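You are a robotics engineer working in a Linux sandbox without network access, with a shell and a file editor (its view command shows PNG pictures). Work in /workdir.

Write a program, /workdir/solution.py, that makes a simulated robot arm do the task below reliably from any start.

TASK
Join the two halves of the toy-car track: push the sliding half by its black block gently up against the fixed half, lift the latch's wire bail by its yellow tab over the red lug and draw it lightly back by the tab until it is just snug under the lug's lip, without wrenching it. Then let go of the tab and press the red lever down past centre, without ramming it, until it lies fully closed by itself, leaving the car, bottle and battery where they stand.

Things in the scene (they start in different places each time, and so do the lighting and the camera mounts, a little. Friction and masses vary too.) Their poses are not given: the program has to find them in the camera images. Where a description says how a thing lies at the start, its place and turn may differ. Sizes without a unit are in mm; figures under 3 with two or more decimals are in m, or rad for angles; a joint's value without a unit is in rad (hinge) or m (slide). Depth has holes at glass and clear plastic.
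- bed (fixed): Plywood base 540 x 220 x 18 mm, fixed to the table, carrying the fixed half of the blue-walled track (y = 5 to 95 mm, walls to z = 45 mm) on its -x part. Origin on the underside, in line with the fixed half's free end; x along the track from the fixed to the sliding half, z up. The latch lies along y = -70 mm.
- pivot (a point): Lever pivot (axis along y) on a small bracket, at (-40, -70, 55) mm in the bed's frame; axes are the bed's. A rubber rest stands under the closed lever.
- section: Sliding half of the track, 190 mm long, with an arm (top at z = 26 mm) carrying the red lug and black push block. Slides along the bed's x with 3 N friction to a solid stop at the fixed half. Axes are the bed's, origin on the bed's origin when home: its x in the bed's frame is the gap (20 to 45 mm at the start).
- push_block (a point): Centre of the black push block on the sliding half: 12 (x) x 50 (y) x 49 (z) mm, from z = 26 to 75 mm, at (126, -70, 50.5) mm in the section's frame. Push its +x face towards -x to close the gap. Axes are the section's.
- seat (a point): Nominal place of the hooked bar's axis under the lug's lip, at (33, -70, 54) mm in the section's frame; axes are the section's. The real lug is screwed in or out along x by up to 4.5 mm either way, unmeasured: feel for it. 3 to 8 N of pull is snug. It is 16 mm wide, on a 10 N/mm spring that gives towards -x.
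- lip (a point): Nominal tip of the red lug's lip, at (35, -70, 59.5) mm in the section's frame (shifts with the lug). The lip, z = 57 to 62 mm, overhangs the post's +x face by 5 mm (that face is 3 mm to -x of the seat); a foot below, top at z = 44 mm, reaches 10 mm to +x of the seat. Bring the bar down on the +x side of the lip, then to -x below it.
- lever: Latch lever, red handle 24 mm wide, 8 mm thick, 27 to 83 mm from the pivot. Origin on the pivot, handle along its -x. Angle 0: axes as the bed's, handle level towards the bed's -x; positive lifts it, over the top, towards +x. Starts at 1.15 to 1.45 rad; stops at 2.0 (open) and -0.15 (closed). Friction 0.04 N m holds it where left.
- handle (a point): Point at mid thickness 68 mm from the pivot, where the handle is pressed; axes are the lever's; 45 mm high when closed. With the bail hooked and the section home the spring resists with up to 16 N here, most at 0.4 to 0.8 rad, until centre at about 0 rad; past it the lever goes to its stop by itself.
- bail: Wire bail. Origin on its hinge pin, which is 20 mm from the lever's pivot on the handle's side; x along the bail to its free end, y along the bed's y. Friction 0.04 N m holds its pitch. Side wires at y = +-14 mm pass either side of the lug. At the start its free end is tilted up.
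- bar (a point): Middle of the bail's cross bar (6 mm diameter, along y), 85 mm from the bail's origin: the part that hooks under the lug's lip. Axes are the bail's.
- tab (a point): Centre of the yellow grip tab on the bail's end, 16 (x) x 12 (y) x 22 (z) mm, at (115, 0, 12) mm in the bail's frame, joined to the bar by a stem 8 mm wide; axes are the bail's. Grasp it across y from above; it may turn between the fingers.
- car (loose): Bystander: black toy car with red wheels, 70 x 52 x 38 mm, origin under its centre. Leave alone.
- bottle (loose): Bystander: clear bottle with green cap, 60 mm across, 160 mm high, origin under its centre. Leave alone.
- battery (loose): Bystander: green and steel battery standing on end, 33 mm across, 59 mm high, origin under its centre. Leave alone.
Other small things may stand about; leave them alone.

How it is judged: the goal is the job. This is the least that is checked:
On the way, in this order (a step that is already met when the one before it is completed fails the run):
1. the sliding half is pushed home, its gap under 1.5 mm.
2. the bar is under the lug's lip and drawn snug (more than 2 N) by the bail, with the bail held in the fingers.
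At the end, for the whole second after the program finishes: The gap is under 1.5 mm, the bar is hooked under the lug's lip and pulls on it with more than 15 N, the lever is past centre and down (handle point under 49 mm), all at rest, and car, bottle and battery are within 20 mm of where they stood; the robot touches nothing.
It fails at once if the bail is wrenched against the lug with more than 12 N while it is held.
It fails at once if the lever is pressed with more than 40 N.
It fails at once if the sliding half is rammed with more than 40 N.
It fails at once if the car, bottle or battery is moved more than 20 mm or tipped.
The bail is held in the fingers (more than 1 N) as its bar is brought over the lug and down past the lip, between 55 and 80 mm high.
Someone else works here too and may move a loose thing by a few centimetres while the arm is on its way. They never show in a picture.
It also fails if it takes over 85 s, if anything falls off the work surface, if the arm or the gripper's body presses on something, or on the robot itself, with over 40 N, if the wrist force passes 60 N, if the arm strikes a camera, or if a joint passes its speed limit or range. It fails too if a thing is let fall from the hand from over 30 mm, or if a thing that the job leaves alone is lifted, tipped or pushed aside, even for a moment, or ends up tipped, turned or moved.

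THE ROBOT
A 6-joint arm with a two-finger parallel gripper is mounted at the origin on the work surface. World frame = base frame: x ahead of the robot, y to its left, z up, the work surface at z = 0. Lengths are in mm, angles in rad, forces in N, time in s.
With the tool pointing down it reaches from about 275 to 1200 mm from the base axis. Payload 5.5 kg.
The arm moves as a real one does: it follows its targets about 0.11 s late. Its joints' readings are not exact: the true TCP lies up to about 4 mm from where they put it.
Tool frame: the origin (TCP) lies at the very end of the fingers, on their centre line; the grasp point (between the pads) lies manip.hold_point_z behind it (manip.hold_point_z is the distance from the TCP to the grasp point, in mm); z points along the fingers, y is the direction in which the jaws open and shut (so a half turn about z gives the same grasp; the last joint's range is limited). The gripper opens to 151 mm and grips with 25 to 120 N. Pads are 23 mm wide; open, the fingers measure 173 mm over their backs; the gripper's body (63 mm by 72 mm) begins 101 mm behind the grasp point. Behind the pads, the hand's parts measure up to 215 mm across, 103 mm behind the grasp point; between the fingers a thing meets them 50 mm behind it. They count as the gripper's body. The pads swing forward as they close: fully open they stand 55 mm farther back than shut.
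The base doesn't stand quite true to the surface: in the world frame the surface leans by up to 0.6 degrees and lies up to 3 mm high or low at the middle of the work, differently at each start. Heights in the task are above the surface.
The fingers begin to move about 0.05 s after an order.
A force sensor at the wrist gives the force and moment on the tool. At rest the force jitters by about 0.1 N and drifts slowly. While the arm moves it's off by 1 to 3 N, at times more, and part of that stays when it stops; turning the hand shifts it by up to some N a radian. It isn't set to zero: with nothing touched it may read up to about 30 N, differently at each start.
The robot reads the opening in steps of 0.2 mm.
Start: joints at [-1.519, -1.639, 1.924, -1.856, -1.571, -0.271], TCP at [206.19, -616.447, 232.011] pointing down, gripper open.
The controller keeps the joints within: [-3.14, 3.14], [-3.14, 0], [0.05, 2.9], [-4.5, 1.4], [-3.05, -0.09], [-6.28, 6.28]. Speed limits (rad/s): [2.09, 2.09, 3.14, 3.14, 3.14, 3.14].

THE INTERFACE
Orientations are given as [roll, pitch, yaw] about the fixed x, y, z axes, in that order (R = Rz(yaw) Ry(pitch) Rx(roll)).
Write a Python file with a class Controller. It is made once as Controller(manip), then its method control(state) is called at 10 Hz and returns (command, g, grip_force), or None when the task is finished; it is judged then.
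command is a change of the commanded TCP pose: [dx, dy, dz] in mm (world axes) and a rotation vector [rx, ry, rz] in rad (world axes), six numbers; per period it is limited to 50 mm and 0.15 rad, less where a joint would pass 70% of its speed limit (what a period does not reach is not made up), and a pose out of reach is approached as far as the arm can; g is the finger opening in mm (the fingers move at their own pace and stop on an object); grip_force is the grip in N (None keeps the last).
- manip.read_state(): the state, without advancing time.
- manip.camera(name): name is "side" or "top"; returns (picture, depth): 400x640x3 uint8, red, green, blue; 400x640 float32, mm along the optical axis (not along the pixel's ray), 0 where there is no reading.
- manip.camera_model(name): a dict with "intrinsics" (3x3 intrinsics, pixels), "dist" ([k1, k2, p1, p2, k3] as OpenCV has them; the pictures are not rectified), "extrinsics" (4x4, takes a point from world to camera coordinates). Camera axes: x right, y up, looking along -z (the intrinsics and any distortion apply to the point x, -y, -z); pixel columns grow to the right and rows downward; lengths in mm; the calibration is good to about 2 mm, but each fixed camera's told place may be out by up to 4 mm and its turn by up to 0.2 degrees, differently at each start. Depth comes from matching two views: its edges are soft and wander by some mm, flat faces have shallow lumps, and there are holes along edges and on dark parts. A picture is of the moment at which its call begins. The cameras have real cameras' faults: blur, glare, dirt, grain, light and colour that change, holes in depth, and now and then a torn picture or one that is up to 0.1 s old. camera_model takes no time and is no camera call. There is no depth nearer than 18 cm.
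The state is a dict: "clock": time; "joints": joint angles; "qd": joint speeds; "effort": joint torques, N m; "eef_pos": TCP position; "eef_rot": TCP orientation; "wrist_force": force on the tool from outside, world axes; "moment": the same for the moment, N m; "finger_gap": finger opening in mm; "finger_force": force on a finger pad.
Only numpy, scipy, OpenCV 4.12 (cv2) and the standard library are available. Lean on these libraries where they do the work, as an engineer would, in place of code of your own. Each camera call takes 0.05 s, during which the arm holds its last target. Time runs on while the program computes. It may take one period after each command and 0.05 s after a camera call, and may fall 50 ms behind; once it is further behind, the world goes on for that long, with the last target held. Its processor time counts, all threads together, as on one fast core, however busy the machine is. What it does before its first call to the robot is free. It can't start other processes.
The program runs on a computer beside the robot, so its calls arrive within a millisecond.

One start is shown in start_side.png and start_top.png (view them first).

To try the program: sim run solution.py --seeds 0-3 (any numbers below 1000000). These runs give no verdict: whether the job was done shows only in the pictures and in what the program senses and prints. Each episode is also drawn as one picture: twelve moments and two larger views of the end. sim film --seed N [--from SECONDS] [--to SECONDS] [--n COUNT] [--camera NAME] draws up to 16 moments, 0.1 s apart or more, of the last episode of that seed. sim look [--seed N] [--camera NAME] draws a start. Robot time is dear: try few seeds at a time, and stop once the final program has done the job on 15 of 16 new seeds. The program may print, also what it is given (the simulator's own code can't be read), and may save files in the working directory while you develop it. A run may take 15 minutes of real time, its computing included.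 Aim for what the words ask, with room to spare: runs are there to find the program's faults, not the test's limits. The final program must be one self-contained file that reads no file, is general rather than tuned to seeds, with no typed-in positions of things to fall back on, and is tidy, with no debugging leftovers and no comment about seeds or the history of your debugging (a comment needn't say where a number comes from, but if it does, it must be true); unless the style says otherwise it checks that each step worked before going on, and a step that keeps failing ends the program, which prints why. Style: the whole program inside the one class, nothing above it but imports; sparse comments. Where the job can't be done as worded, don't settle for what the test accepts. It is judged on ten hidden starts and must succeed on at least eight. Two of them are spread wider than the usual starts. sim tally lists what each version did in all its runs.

View /workdir/start_side.png

View /workdir/start_top.png

```bash
cd /workdir; ls -la; sim --help; sim run --help; sim look --help; sim film --help; nproc; python3 -V; python3 -c "import matplotlib; print(matplotlib.__version__)"
```

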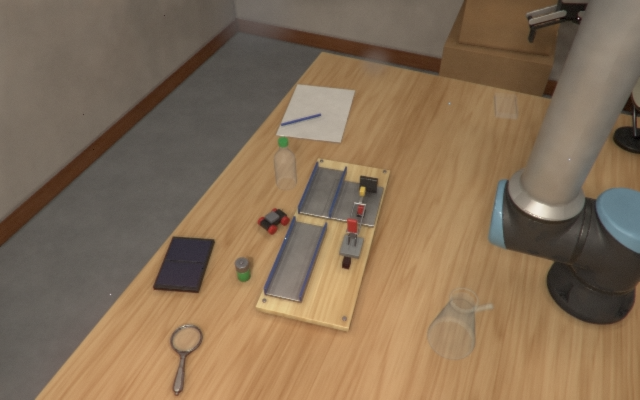

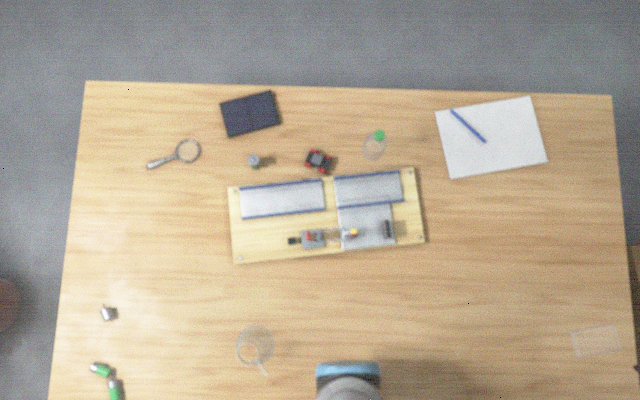

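```text
total 792
drwxr-xr-x  3 agent agent   4096 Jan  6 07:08 .
drwxr-xr-x 23 root  root    4096 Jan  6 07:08 ..
drwxr-xr-x  2 agent agent   4096 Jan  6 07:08 pics
-rw-r--r--  1 agent agent 299165 Jan  1  1970 start_side.png
-rw-r--r--  1 agent agent 492264 Jan  1  1970 start_top.png
usage: sim [-h] {run,look,film,tally} ...

positional arguments:
  {run,look,film,tally}

options:
  -h, --help            show this help message and exit
usage: sim run [-h] [--seeds SEEDS] [--film] program

positional arguments:
  program

options:
  -h, --help     show this help message and exit
  --seeds SEEDS
  --film
usage: sim look [-h] [--seed SEED] [--camera CAMERA]

options:
  -h, --help       show this help message and exit
  --seed SEED
  --camera CAMERA
usage: sim film [-h] [--seed SEED] [--from START] [--to STOP] [--n N]
                [--camera CAMERA]

options:
  -h, --help       show this help message and exit
  --seed SEED
  --from START
  --to STOP
  --n N
  --camera CAMERA
4
Python 3.13.15
Traceback (most recent call last):
  File "<string>", line 1, in <module>
    import matplotlib; print(matplotlib.__version__)
    ^^^^^^^^^^^^^^^^^
ModuleNotFoundError: No module named 'matplotlib'
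```

```bash
cd /workdir; mkdir -p dev data; cat > dev/grab.py <<'E'
import numpy as np, pickle, time, os, glob
class Controller:
    def __init__(s, manip):
        s.m=manip; s.n=0; s.d={'side':[], 'top':[], 'st':[]}
        print([a for a in dir(manip) if not a.startswith('_')], manip.hold_point_z)
    def control(s, st):
        s.d['st'].append(st)
        if s.n==0:
            print(st)
            for c in ('side','top'):
                s.d[c+'_m']=s.m.camera_model(c)
                print(s.d[c+'_m'])
        if s.n<8:
            for c in ('side','top'): s.d[c].append(s.m.camera(c))
            s.n+=1
            return [0]*6,151,None
        k=len(glob.glob('/workdir/data/g*.pkl'))
        pickle.dump(s.d,open('/workdir/data/g%d.pkl'%k,'wb'))
        print('saved',k, st['clock'])
        return None
E
sim run dev/grab.py --seeds 0-3; ls data pics; sim tally
```

```text
seed 0: ran (2.9 s)
  peaks (forces smoothed over 0.04 s; joint_speed as a share of its limit): {'wrist_N': 0.03, 'joint_speed': 0.0}
  printed:
    ['Unreachable', 'camera', 'camera_model', 'hold_point_z', 'read_state'] 18.0
    {'clock': 0.0, 'joints': array([-1.5190234 , -1.63871281,  1.9242447 , -1.85629115, -1.57079898,
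           -0.27106081]), 'qd': array([ 0.0009481 , -0.00050256, -0.00237059, -0.00075817, -0.00255174,
           -0.0001144 ]), 'effort': array([-1.61395374e-01, -3.98843559e+01, -4.72857936e+01, -4.58223070e+00,
            2.45415975e-03,  1.24700368e-02]), 'eef_pos': array([ 206.17492476, -616.42215588,  231.98797466]), 'eef_rot': array([-3.14158528e+00,  3.64260999e-05, -1.24796258e+00]), 'wrist_force': array([ 2.32165672,  4.32677779, -7.23871232]), 'moment': array([ 0.14480839, -0.00918332,  0.04159971]), 'finger_force': 0.0, 'finger_gap': 150.809}
    {'intrinsics': array([[507.11111111,   0.        , 324.72222222],
           [  0.        , 507.11111111, 212.83333333],
           [  0.        ,   0.        ,   1.        ]]), 'dist': array([-0.0007,  0.    ,  0.    ,  0.    ,  0.    ]), 'extrinsics': array([[-9.07546279e-01, -4.19806102e-01,  1.10719768e-02,
             6.23984210e+02],
           [ 3.01887387e-01, -6.33845685e-01,  7.12112107e-01,
            -2.29855054e+02],
           [-2.91931083e-01,  6.49617183e-01,  7.01978460e-01,
            -1.16752851e+03],
           [ 0.00000000e+00,  0.00000000e+00,  0.00000000e+00,
             1.00000000e+00]])}
    {'intrinsics': array([[434.675,   0.   , 320.8  ],
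           [  0.   , 434.675, 200.535],
           [  0.   ,   0.   ,   1.   ]]), 'dist': array([0., 0., 0., 0., 0.]), 'extrinsics': array([[-5.87846506e-03, -9.99976119e-01, -3.63395487e-03,
             7.19341503e+01],
           [ 9.84061835e-01, -6.43071789e-03,  1.77710298e-01,
            -6.63440452e+02],
           [-1.77729423e-01, -2.53137252e-03,  9.84076138e-01,
            -1.13017734e+03],
           [ 0.00000000e+00,  0.00000000e+00,  0.00000000e+00,
             1.00000000e+00]])}
    saved 2 1.6
seed 1: ran (2.9 s)
  peaks (forces smoothed over 0.04 s; joint_speed as a share of its limit): {'wrist_N': 0.04, 'joint_speed': 0.0}
  printed:
    ['Unreachable', 'camera', 'camera_model', 'hold_point_z', 'read_state'] 18.0
    {'clock': 0.0, 'joints': array([-1.51899505, -1.63868691,  1.92420512, -1.85631925, -1.57079109,
           -0.27098591]), 'qd': array([-0.0003073 ,  0.00032949, -0.00150118,  0.00018891,  0.00230387,
            0.00169626]), 'effort': array([ 3.80259668e-01, -4.03963365e+01, -4.71803689e+01, -4.55977639e+00,
            6.37498631e-02,  2.93882945e-02]), 'eef_pos': array([ 206.1973435 , -616.45084472,  232.00156337]), 'eef_rot': array([-3.14158887e+00, -5.94322136e-06, -1.24800914e+00]), 'wrist_force': array([ 0.6069084 , -4.22141498, -1.86920546]), 'moment': array([0.01577996, 0.00203533, 0.01002586]), 'finger_force': 0.0, 'finger_gap': 150.809}
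    {'intrinsics': array([[507.11111111,   0.        , 324.72222222],
           [  0.        , 507.11111111, 212.83333333],
           [  0.        ,   0.        ,   1.        ]]), 'dist': array([-0.0007,  0.    ,  0.    ,  0.    ,  0.    ]), 'extrinsics': array([[-9.20703372e-01, -3.90178962e-01, -8.10419176e-03,
             6.35647272e+02],
           [ 2.70044409e-01, -6.51939477e-01,  7.08555527e-01,
            -1.96436442e+02],
           [-2.81746903e-01,  6.50180972e-01,  7.05608522e-01,
            -1.19236495e+03],
           [ 0.00000000e+00,  0.00000000e+00,  0.00000000e+00,
             1.00000000e+00]])}
    {'intrinsics': array([[434.675,   0.   , 320.8  ],
           [  0.   , 434.675, 200.535],
           [  0.   ,   0.   ,   1.   ]]), 'dist': array([0., 0., 0., 0., 0.]), 'extrinsics': array([[-1.99361432e-02, -9.99798262e-01, -2.44664980e-03,
             9.41255568e+01],
           [ 9.83854622e-01, -2.00534304e-02,  1.77842468e-01,
            -6.61315074e+02],
           [-1.77855654e-01,  1.13834519e-03,  9.84055929e-01,
            -1.15245949e+03],
           [ 0.00000000e+00,  0.00000000e+00,  0.00000000e+00,
             1.00000000e+00]])}
    saved 3 1.6
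seed 2: ran (2.9 s)
  peaks (forces smoothed over 0.04 s; joint_speed as a share of its limit): {'wrist_N': 0.03, 'joint_speed': 0.0}
  printed:
    ['Unreachable', 'camera', 'camera_model', 'hold_point_z', 'read_state'] 18.0
    {'clock': 0.0, 'joints': array([-1.51895704, -1.63868588,  1.92422336, -1.85629389, -1.57082194,
           -0.27096324]), 'qd': array([-0.00063636, -0.00090348,  0.00112253,  0.00090866,  0.00143406,
           -0.00158293]), 'effort': array([-2.83603808e-01, -3.98471214e+01, -4.73061541e+01, -4.58660393e+00,
           -1.09276938e-03, -2.26813056e-02]), 'eef_pos': array([ 206.20740706, -616.42336238,  231.98569519]), 'eef_rot': array([ 3.14157866e+00,  4.53147019e-05, -1.24799380e+00]), 'wrist_force': array([-0.17479521, -1.52922294, -6.23776752]), 'moment': array([ 0.03339701, -0.09383163,  0.02295014]), 'finger_force': 0.0, 'finger_gap': 150.809}
    {'intrinsics': array([[507.11111111,   0.        , 324.72222222],
           [  0.        , 507.11111111, 212.83333333],
           [  0.        ,   0.        ,   1.        ]]), 'dist': array([-0.0007,  0.    ,  0.    ,  0.    ,  0.    ]), 'extrinsics': array([[-9.08216892e-01, -4.18497002e-01, -1.52844887e-03,
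             6.35858210e+02],
           [ 2.94265474e-01, -6.41199581e-01,  7.08710751e-01,
            -2.29094016e+02],
           [-2.97573365e-01,  6.43213305e-01,  7.05497510e-01,
            -1.19893186e+03],
           [ 0.00000000e+00,  0.00000000e+00,  0.00000000e+00,
             1.00000000e+00]])}
    {'intrinsics': array([[434.675,   0.   , 320.8  ],
           [  0.   , 434.675, 200.535],
           [  0.   ,   0.   ,   1.   ]]), 'dist': array([0., 0., 0., 0., 0.]), 'extrinsics': array([[ 1.46733593e-02, -9.99665710e-01,  2.12875679e-02,
             5.74704077e+01],
           [ 9.83111857e-01,  1.83078761e-02,  1.82087614e-01,
            -6.66878760e+02],
           [-1.82416474e-01,  1.82562234e-02,  9.83051850e-01,
            -1.15188516e+03],
           [ 0.00000000e+00,  0.00000000e+00,  0.00000000e+00,
             1.00000000e+00]])}
    saved 1 1.6
seed 3: ran (2.9 s)
  peaks (forces smoothed over 0.04 s; joint_speed as a share of its limit): {'wrist_N': 0.04, 'joint_speed': 0.0}
  printed:
    ['Unreachable', 'camera', 'camera_model', 'hold_point_z', 'read_state'] 18.0
    {'clock': 0.0, 'joints': array([-1.51898448, -1.63869102,  1.9241951 , -1.85629701, -1.570753  ,
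           -0.27100084]), 'qd': array([-7.53094758e-04,  1.01663943e-03,  2.08576787e-05,  1.34527880e-03,
           -4.74833346e-04, -1.04669397e-03]), 'effort': array([-4.81305536e-01, -4.02689357e+01, -4.72428218e+01, -4.53702492e+00,
           -1.10305409e-02, -4.50746381e-03]), 'eef_pos': array([ 206.21888673, -616.4444008 ,  232.00816179]), 'eef_rot': array([-3.14155000e+00, -8.32698225e-06, -1.24798364e+00]), 'wrist_force': array([2.07162369, 0.0596094 , 0.32616377]), 'moment': array([-0.00672399, -0.0260065 ,  0.02076507]), 'finger_force': 0.0, 'finger_gap': 150.809}
    {'intrinsics': array([[507.11111111,   0.        , 324.72222222],
           [  0.        , 507.11111111, 212.83333333],
           [  0.        ,   0.        ,   1.        ]]), 'dist': array([-0.0007,  0.    ,  0.    ,  0.    ,  0.    ]), 'extrinsics': array([[-9.12502290e-01, -4.09067489e-01, -1.83287431e-03,
             6.11147428e+02],
           [ 2.76375796e-01, -6.19799345e-01,  7.34482942e-01,
            -2.24678647e+02],
           [-3.01589107e-01,  6.69710804e-01,  6.78624675e-01,
            -1.17742868e+03],
           [ 0.00000000e+00,  0.00000000e+00,  0.00000000e+00,
             1.00000000e+00]])}
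    {'intrinsics': array([[434.675,   0.   , 320.8  ],
           [  0.   , 434.675, 200.535],
           [  0.   ,   0.   ,   1.   ]]), 'dist': array([0., 0., 0., 0., 0.]), 'extrinsics': array([[ 2.31817329e-02, -9.99676619e-01, -1.04529553e-02,
             8.15215915e+01],
           [ 9.86621913e-01,  2.11888179e-02,  1.61642306e-01,
            -6.45494007e+02],
           [-1.61368549e-01, -1.40602636e-02,  9.86794052e-01,
            -1.16059675e+03],
           [ 0.00000000e+00,  0.00000000e+00,  0.00000000e+00,
             1.00000000e+00]])}
    saved 0 1.6
seed 0 drawn, picture: /workdir/pics/film_4_0.png
seed 1 drawn, picture: /workdir/pics/film_4_1.png
seed 2 drawn, picture: /workdir/pics/film_4_2.png
seed 3 drawn, picture: /workdir/pics/film_4_3.png
4 run
data:
g0.pkl
g1.pkl
g2.pkl
g3.pkl

pics:
film_4_0.png
film_4_1.png
film_4_2.png
film_4_3.png
version 1, dev/grab.py: 4 runs, on seeds 0-3; peak wrist force 0 N, highest fall 0 mm, largest shift of a thing to be left alone 0 mm
The program as it stands hasn't run.
```

```bash
cd /workdir; cat > dev/view.py <<'E'
import pickle,numpy as np,cv2,sys
rows=[]
for k in range(4):
    d=pickle.load(open(f'data/g{k}.pkl','rb'))
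    row=[]
    for c in('side','top'):
        im=np.median([x[0] for x in d[c]],0).astype(np.uint8)
        row.append(im[...,::-1])
    rows.append(np.hstack(row))
cv2.imwrite('pics/a.png',np.vstack(rows))
E
python3 dev/view.py
```

View /workdir/pics/a.png

View /workdir/pics/film_4_0.png

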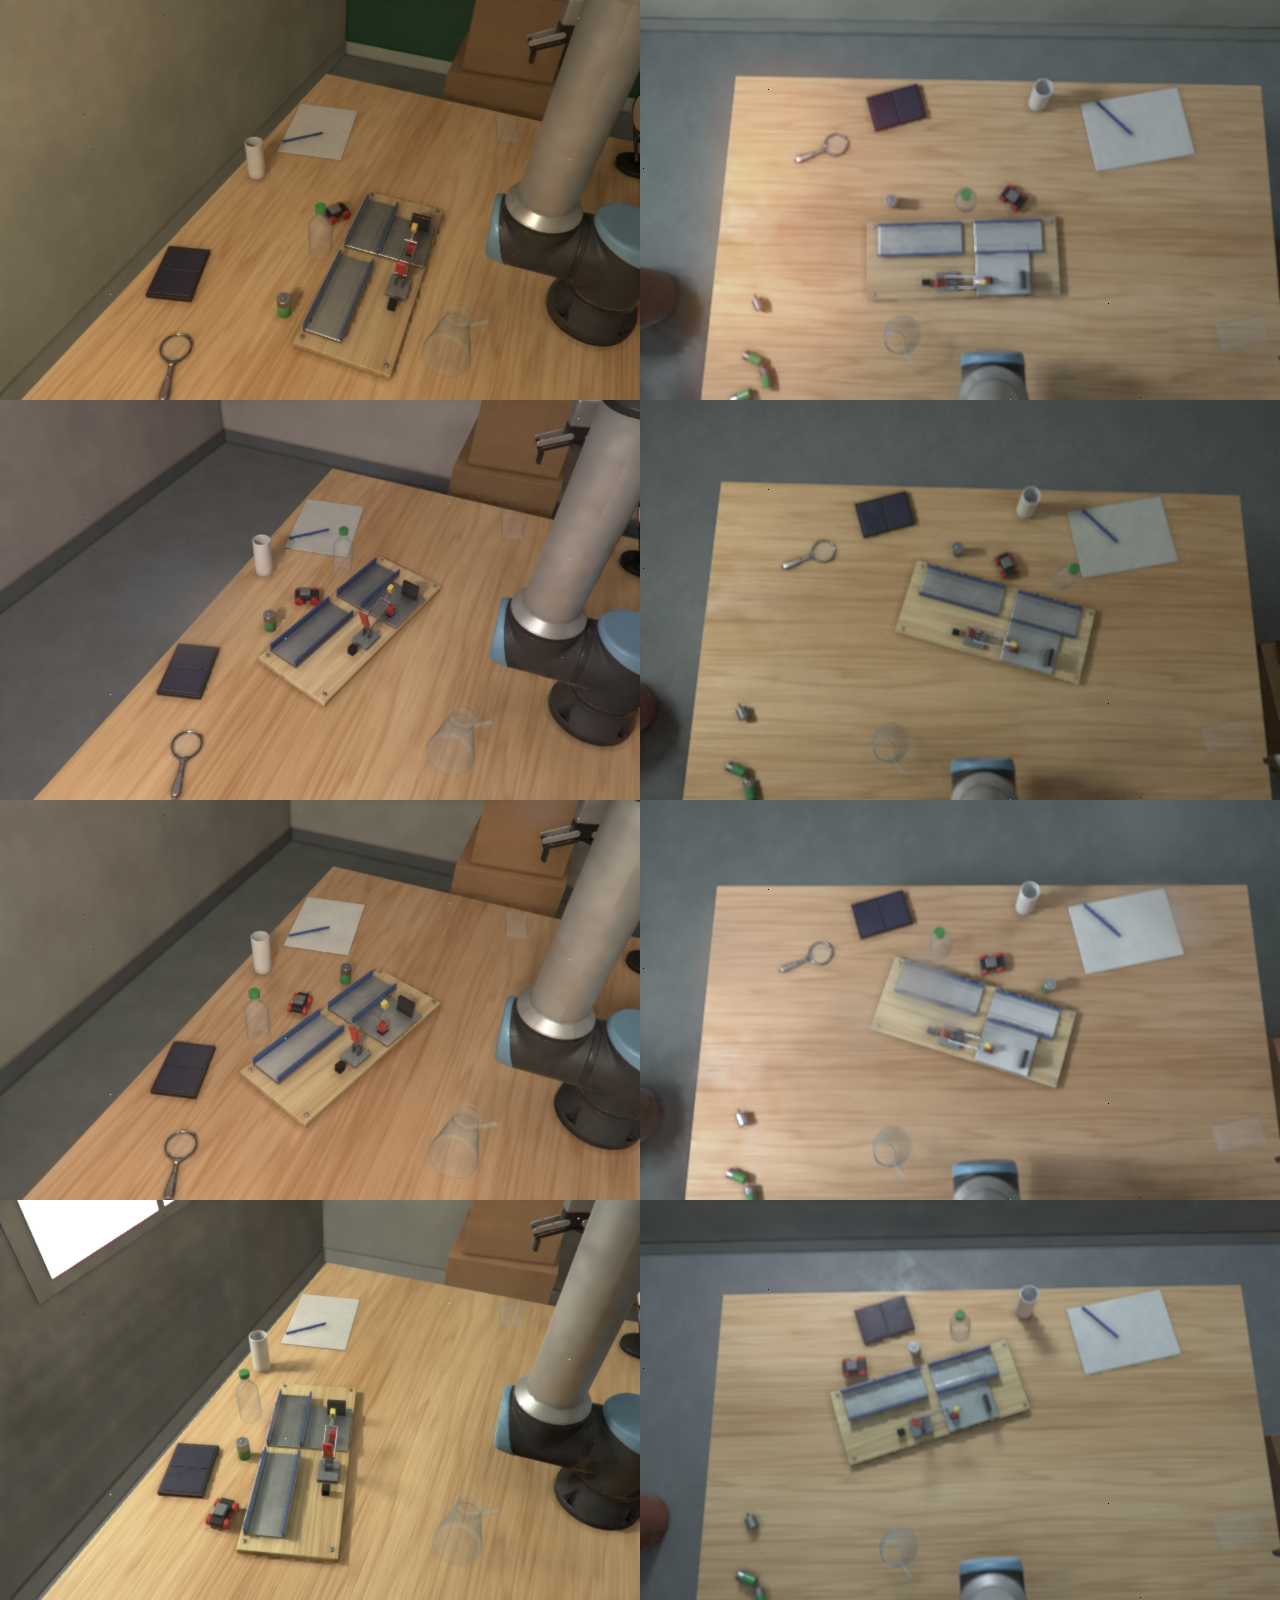

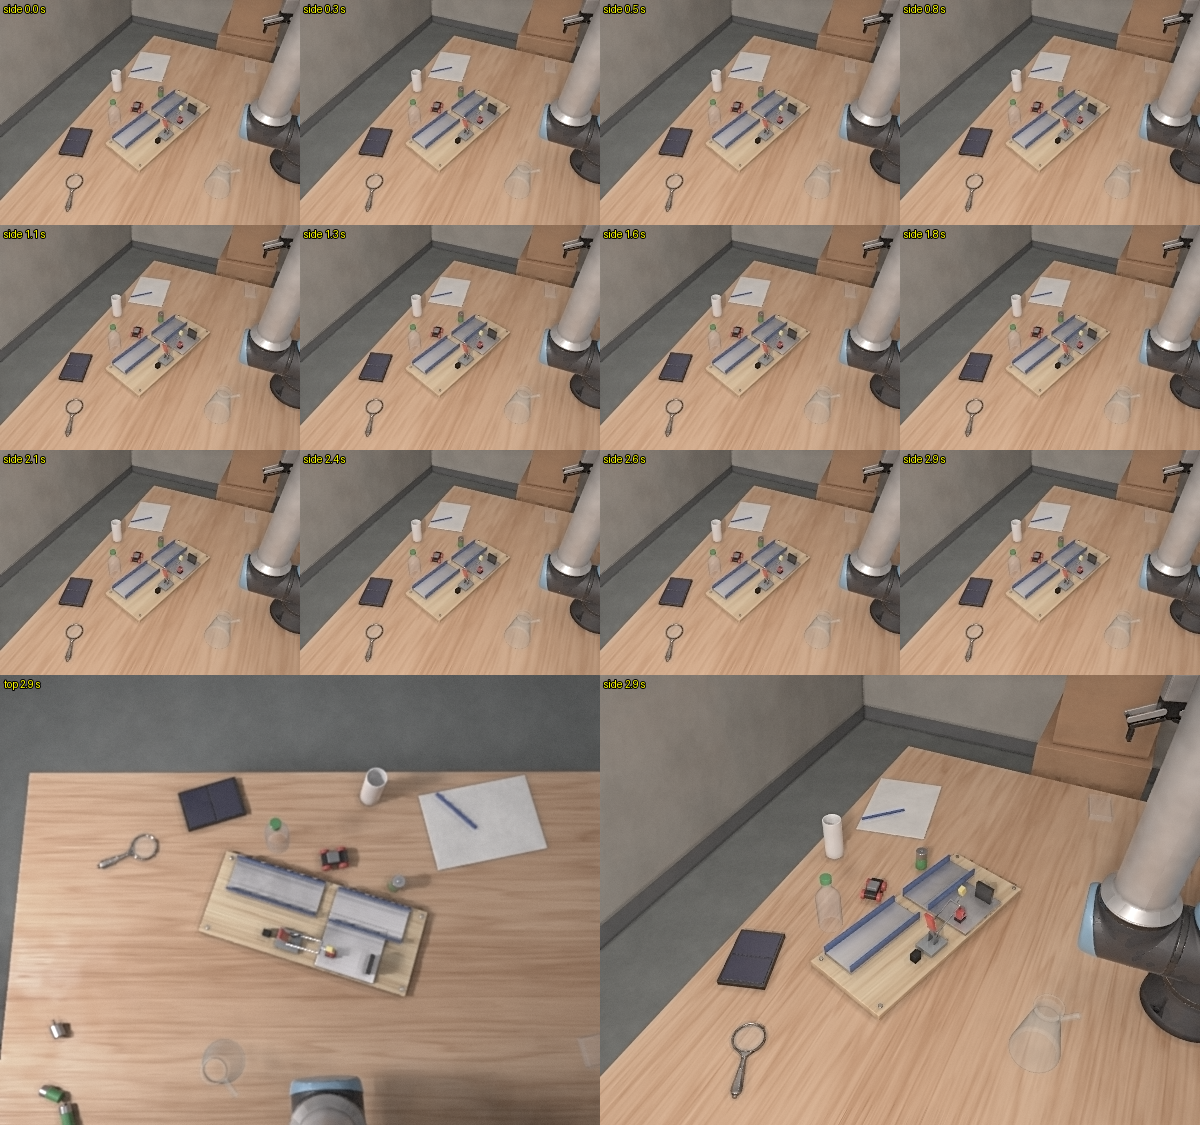

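```bash
cd /workdir; cat > dev/view2.py <<'E'
import pickle,numpy as np,cv2,sys
def cloud(dep,m):
    K=m['intrinsics'];E=np.linalg.inv(m['extrinsics'])
    v,u=np.mgrid[:400,:640]
    x=(u-K[0,2])/K[0,0];y=(v-K[1,2])/K[1,1]
    P=np.stack([x*dep,-y*dep,-dep],-1)
    return P@E[:3,:3].T+E[:3,3]
C={0:((405,260),(335,265)),1:((375,215),(355,230)),2:((370,230),(335,230)),3:((330,250),(300,210))}
rows=[]
for k in range(4):
    d=pickle.load(open(f'data/g{k}.pkl','rb'))
    row=[]
    for c,(u,v) in zip(('side','top'),C[k]):
        im=np.mean([x[0] for x in d[c]],0).astype(np.uint8)
        D=np.array([x[1] for x in d[c]]);D[D==0]=np.nan
        dep=np.nanmedian(D,0)
        z=cloud(dep,d[c+'_m'])[...,2]
        zi=cv2.applyColorMap(np.clip(np.nan_to_num(z+10)*2,0,255).astype(np.uint8),cv2.COLORMAP_TURBO); zi[np.isnan(z)]=0
        for a,it in((im[...,::-1],cv2.INTER_CUBIC),(zi,cv2.INTER_NEAREST)):
            row.append(cv2.resize(a[v-60:v+60,u-60:u+60],None,fx=4,fy=4,interpolation=it))
        print(k,c,np.nanmedian(np.nanstd(D[:,v-60:v+60,u-60:u+60],0)),np.linalg.inv(d[c+'_m']['extrinsics'])[:3,3])
    rows.append(np.hstack(row))
cv2.imwrite('pics/a.png',np.vstack(rows))
E
python3 dev/view2.py 2>/dev/null
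```

View /workdir/pics/a.png

```text
0 side 3.0965812 [264.66950453 899.28157295 965.17494428]
0 top 2.352385 [ 447.68490676   78.85418777 1250.46125315]
1 side 3.6257474 [ 288.14143747  890.3786942  1009.17671164]
1 top 2.4340394 [ 444.65030217   90.68940248 1252.569799  ]
2 side 3.3397157 [294.84702539 874.70632854 976.35369547]
2 top 2.355828 [ 452.42352421   64.80513421 1230.34216017]
3 side 3.079458 [302.34401875 895.20452323 985.68040378]
3 top 2.448406 [ 447.54295616   82.15682891 1251.92479479]
```

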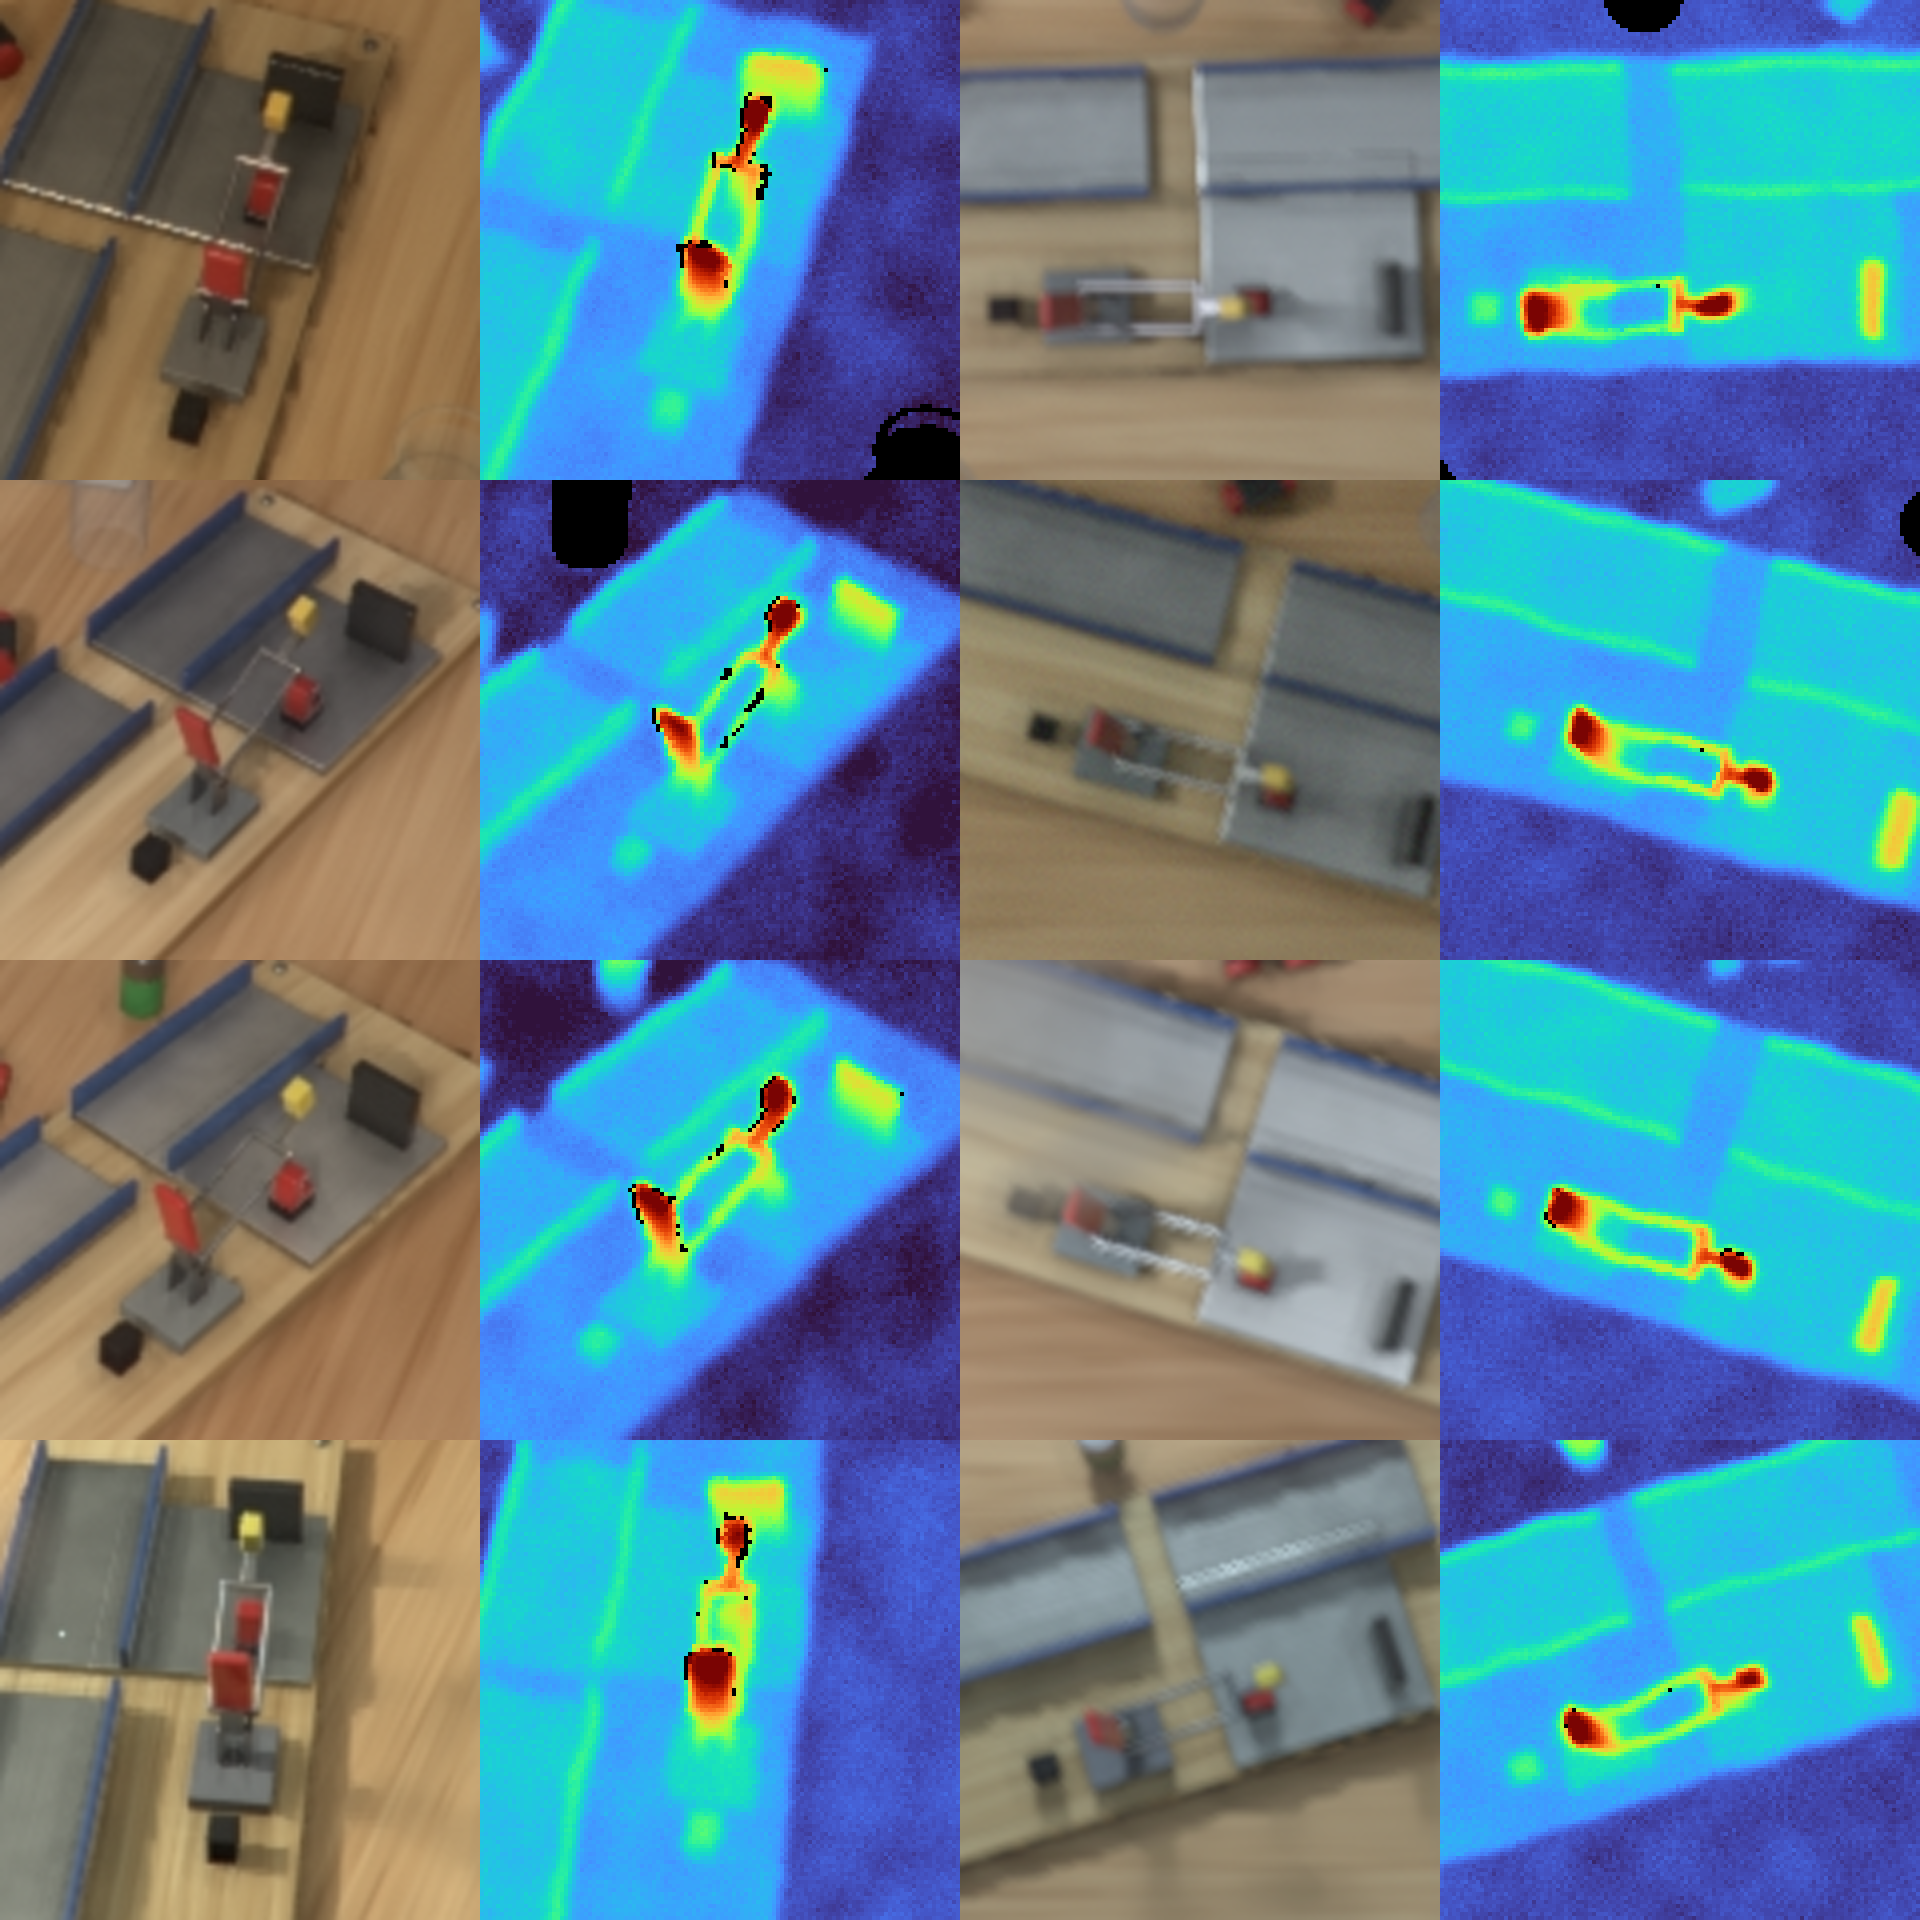

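```bash
cd /workdir; cat > dev/rect.py <<'E'
import pickle,numpy as np,cv2,sys,warnings
warnings.simplefilter('ignore')
from scipy.optimize import least_squares
def cloud(dep,m):
    K=m['intrinsics'];E=np.linalg.inv(m['extrinsics'])
    v,u=np.mgrid[:400,:640]
    x=(u-K[0,2])/K[0,0];y=(v-K[1,2])/K[1,1]
    P=np.stack([x*dep,-y*dep,-dep],-1)
    return P@E[:3,:3].T+E[:3,3]
def proj(P,m):
    K=m['intrinsics'];E=m['extrinsics'];Q=P@E[:3,:3].T+E[:3,3]
    return np.stack([K[0,2]+K[0,0]*Q[...,0]/-Q[...,2],K[1,2]+K[1,1]*Q[...,1]/Q[...,2]],-1)
rows=[]
for k in range(4):
    d=pickle.load(open(f'data/g{k}.pkl','rb'))
    for c in ('side','top'):
        D=np.array([x[1] for x in d[c]]);D[D==0]=np.nan
        P=cloud(np.nanmedian(D,0),d[c+'_m'])
        s=(abs(P[...,2])<14)&(P[...,0]>250)&(P[...,0]<900)&(abs(P[...,1])<500)
        Q=P[s][::7];A=np.c_[Q[:,0]-600,Q[:,1],np.ones(len(Q))]
        pl=least_squares(lambda p:A@p-Q[:,2],[0,0,0],loss='cauchy',f_scale=2).x
        print(k,c,np.degrees(pl[:2]),pl[2],np.median(abs(A@pl-Q[:,2])))
    h=P[...,2]-((P[...,0]-600)*pl[0]+P[...,1]*pl[1]+pl[2])
    m=cv2.morphologyEx(((h>9)&(P[...,0]>300)).astype(np.uint8),cv2.MORPH_OPEN,np.ones((15,15)))
    n,L,st,_=cv2.connectedComponentsWithStats(m);m=L==1+st[1:,4].argmax()
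    r=cv2.minAreaRect(P[m&(h<22)][:,:2].astype(np.float32));print(r)
    a=np.radians(r[2]+(90 if r[1][0]<r[1][1] else 0))
    if np.sin(a)>0:a+=np.pi
    R=np.array([[np.cos(a),-np.sin(a)],[np.sin(a),np.cos(a)]])
    y,x=np.mgrid[130:-130:-.625,-300:300:.625]
    W=np.stack([x,y],-1)@R.T+r[0]
    W=np.dstack([W,(W[...,0]-600)*pl[0]+W[...,1]*pl[1]+pl[2]+26])
    uv=proj(W,d['top_m']).astype(np.float32)
    im=np.mean([x[0] for x in d[c]],0).astype(np.uint8)[...,::-1]
    o=cv2.remap(im,uv,None,cv2.INTER_CUBIC)
    hh=cv2.remap(np.nan_to_num(h).astype(np.float32),uv,None,cv2.INTER_LINEAR)
    zi=cv2.applyColorMap(np.clip(hh*4,0,255).astype(np.uint8),cv2.COLORMAP_TURBO)
    for I in(o,zi):
        for X in range(-250,300,50): cv2.line(I,(int((X+300)*1.6),0),(int((X+300)*1.6),416),(255,255,255) if X else (0,0,255),1)
        for Y in range(-100,150,50): cv2.line(I,(0,int((130-Y)*1.6)),(960,int((130-Y)*1.6)),(255,255,255) if Y else (0,0,255),1)
    for nm,(X,Y) in dict(bed=(-150,-40),track=(-120,50),arm=(100,-25),brk=(-60,-52),rest=(-108,-70)).items(): print('  ',nm,hh[int((130-Y)*1.6),int((X+300)*1.6)],end='')
    print()
    rows.append(np.hstack([o,zi]))
cv2.imwrite('pics/a.png',np.vstack(rows))
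E
python3 dev/rect.py
```

View /workdir/pics/a.png

```text
0 side [ 0.57097544 -0.0709962 ] -1.1271236290862332 1.3535123351896106
0 top [0.59137768 0.00686164] 1.621109024467656 1.126445981109526
((488.6712646484375, 88.27751159667969), (221.7821502685547, 541.0330200195312), 2.955768585205078)
   bed 16.968645   track 23.980371   arm 24.679152   brk 47.25351   rest 41.594963
1 side [0.37625511 0.44092966] -5.142690228747612 1.3523991688703996
1 top [0.30270019 0.36867896] -0.8515990832050196 1.1446108245777866
((618.9186401367188, -35.31573486328125), (547.701416015625, 228.96798706054688), 75.17884826660156)
   bed 18.74833   track 25.102257   arm 24.862354   brk 120.290924   rest 38.764038
2 side [-0.13121767  0.38475236] -5.603580960424123 1.3898244350478155
2 top [-0.00160933  0.35890938] -0.31026916572511526 1.1192217540622054
((616.1452026367188, 33.710601806640625), (548.8502197265625, 229.64015197753906), 72.57069396972656)
   bed 18.533682   track 26.879742   arm 25.08402   brk 118.407715   rest 36.29438
3 side [-0.52028741 -0.05346696] 0.896642417905684 1.242903951100918
3 top [-0.4732408   0.14658867] -0.5618536184539689 1.1812187764182243
((675.3657836914062, 172.6050262451172), (229.0548858642578, 548.9071655273438), 16.002132415771484)
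   bed 17.8545   track 24.589884   arm 24.945797   brk 128.06993   rest 37.59061
```

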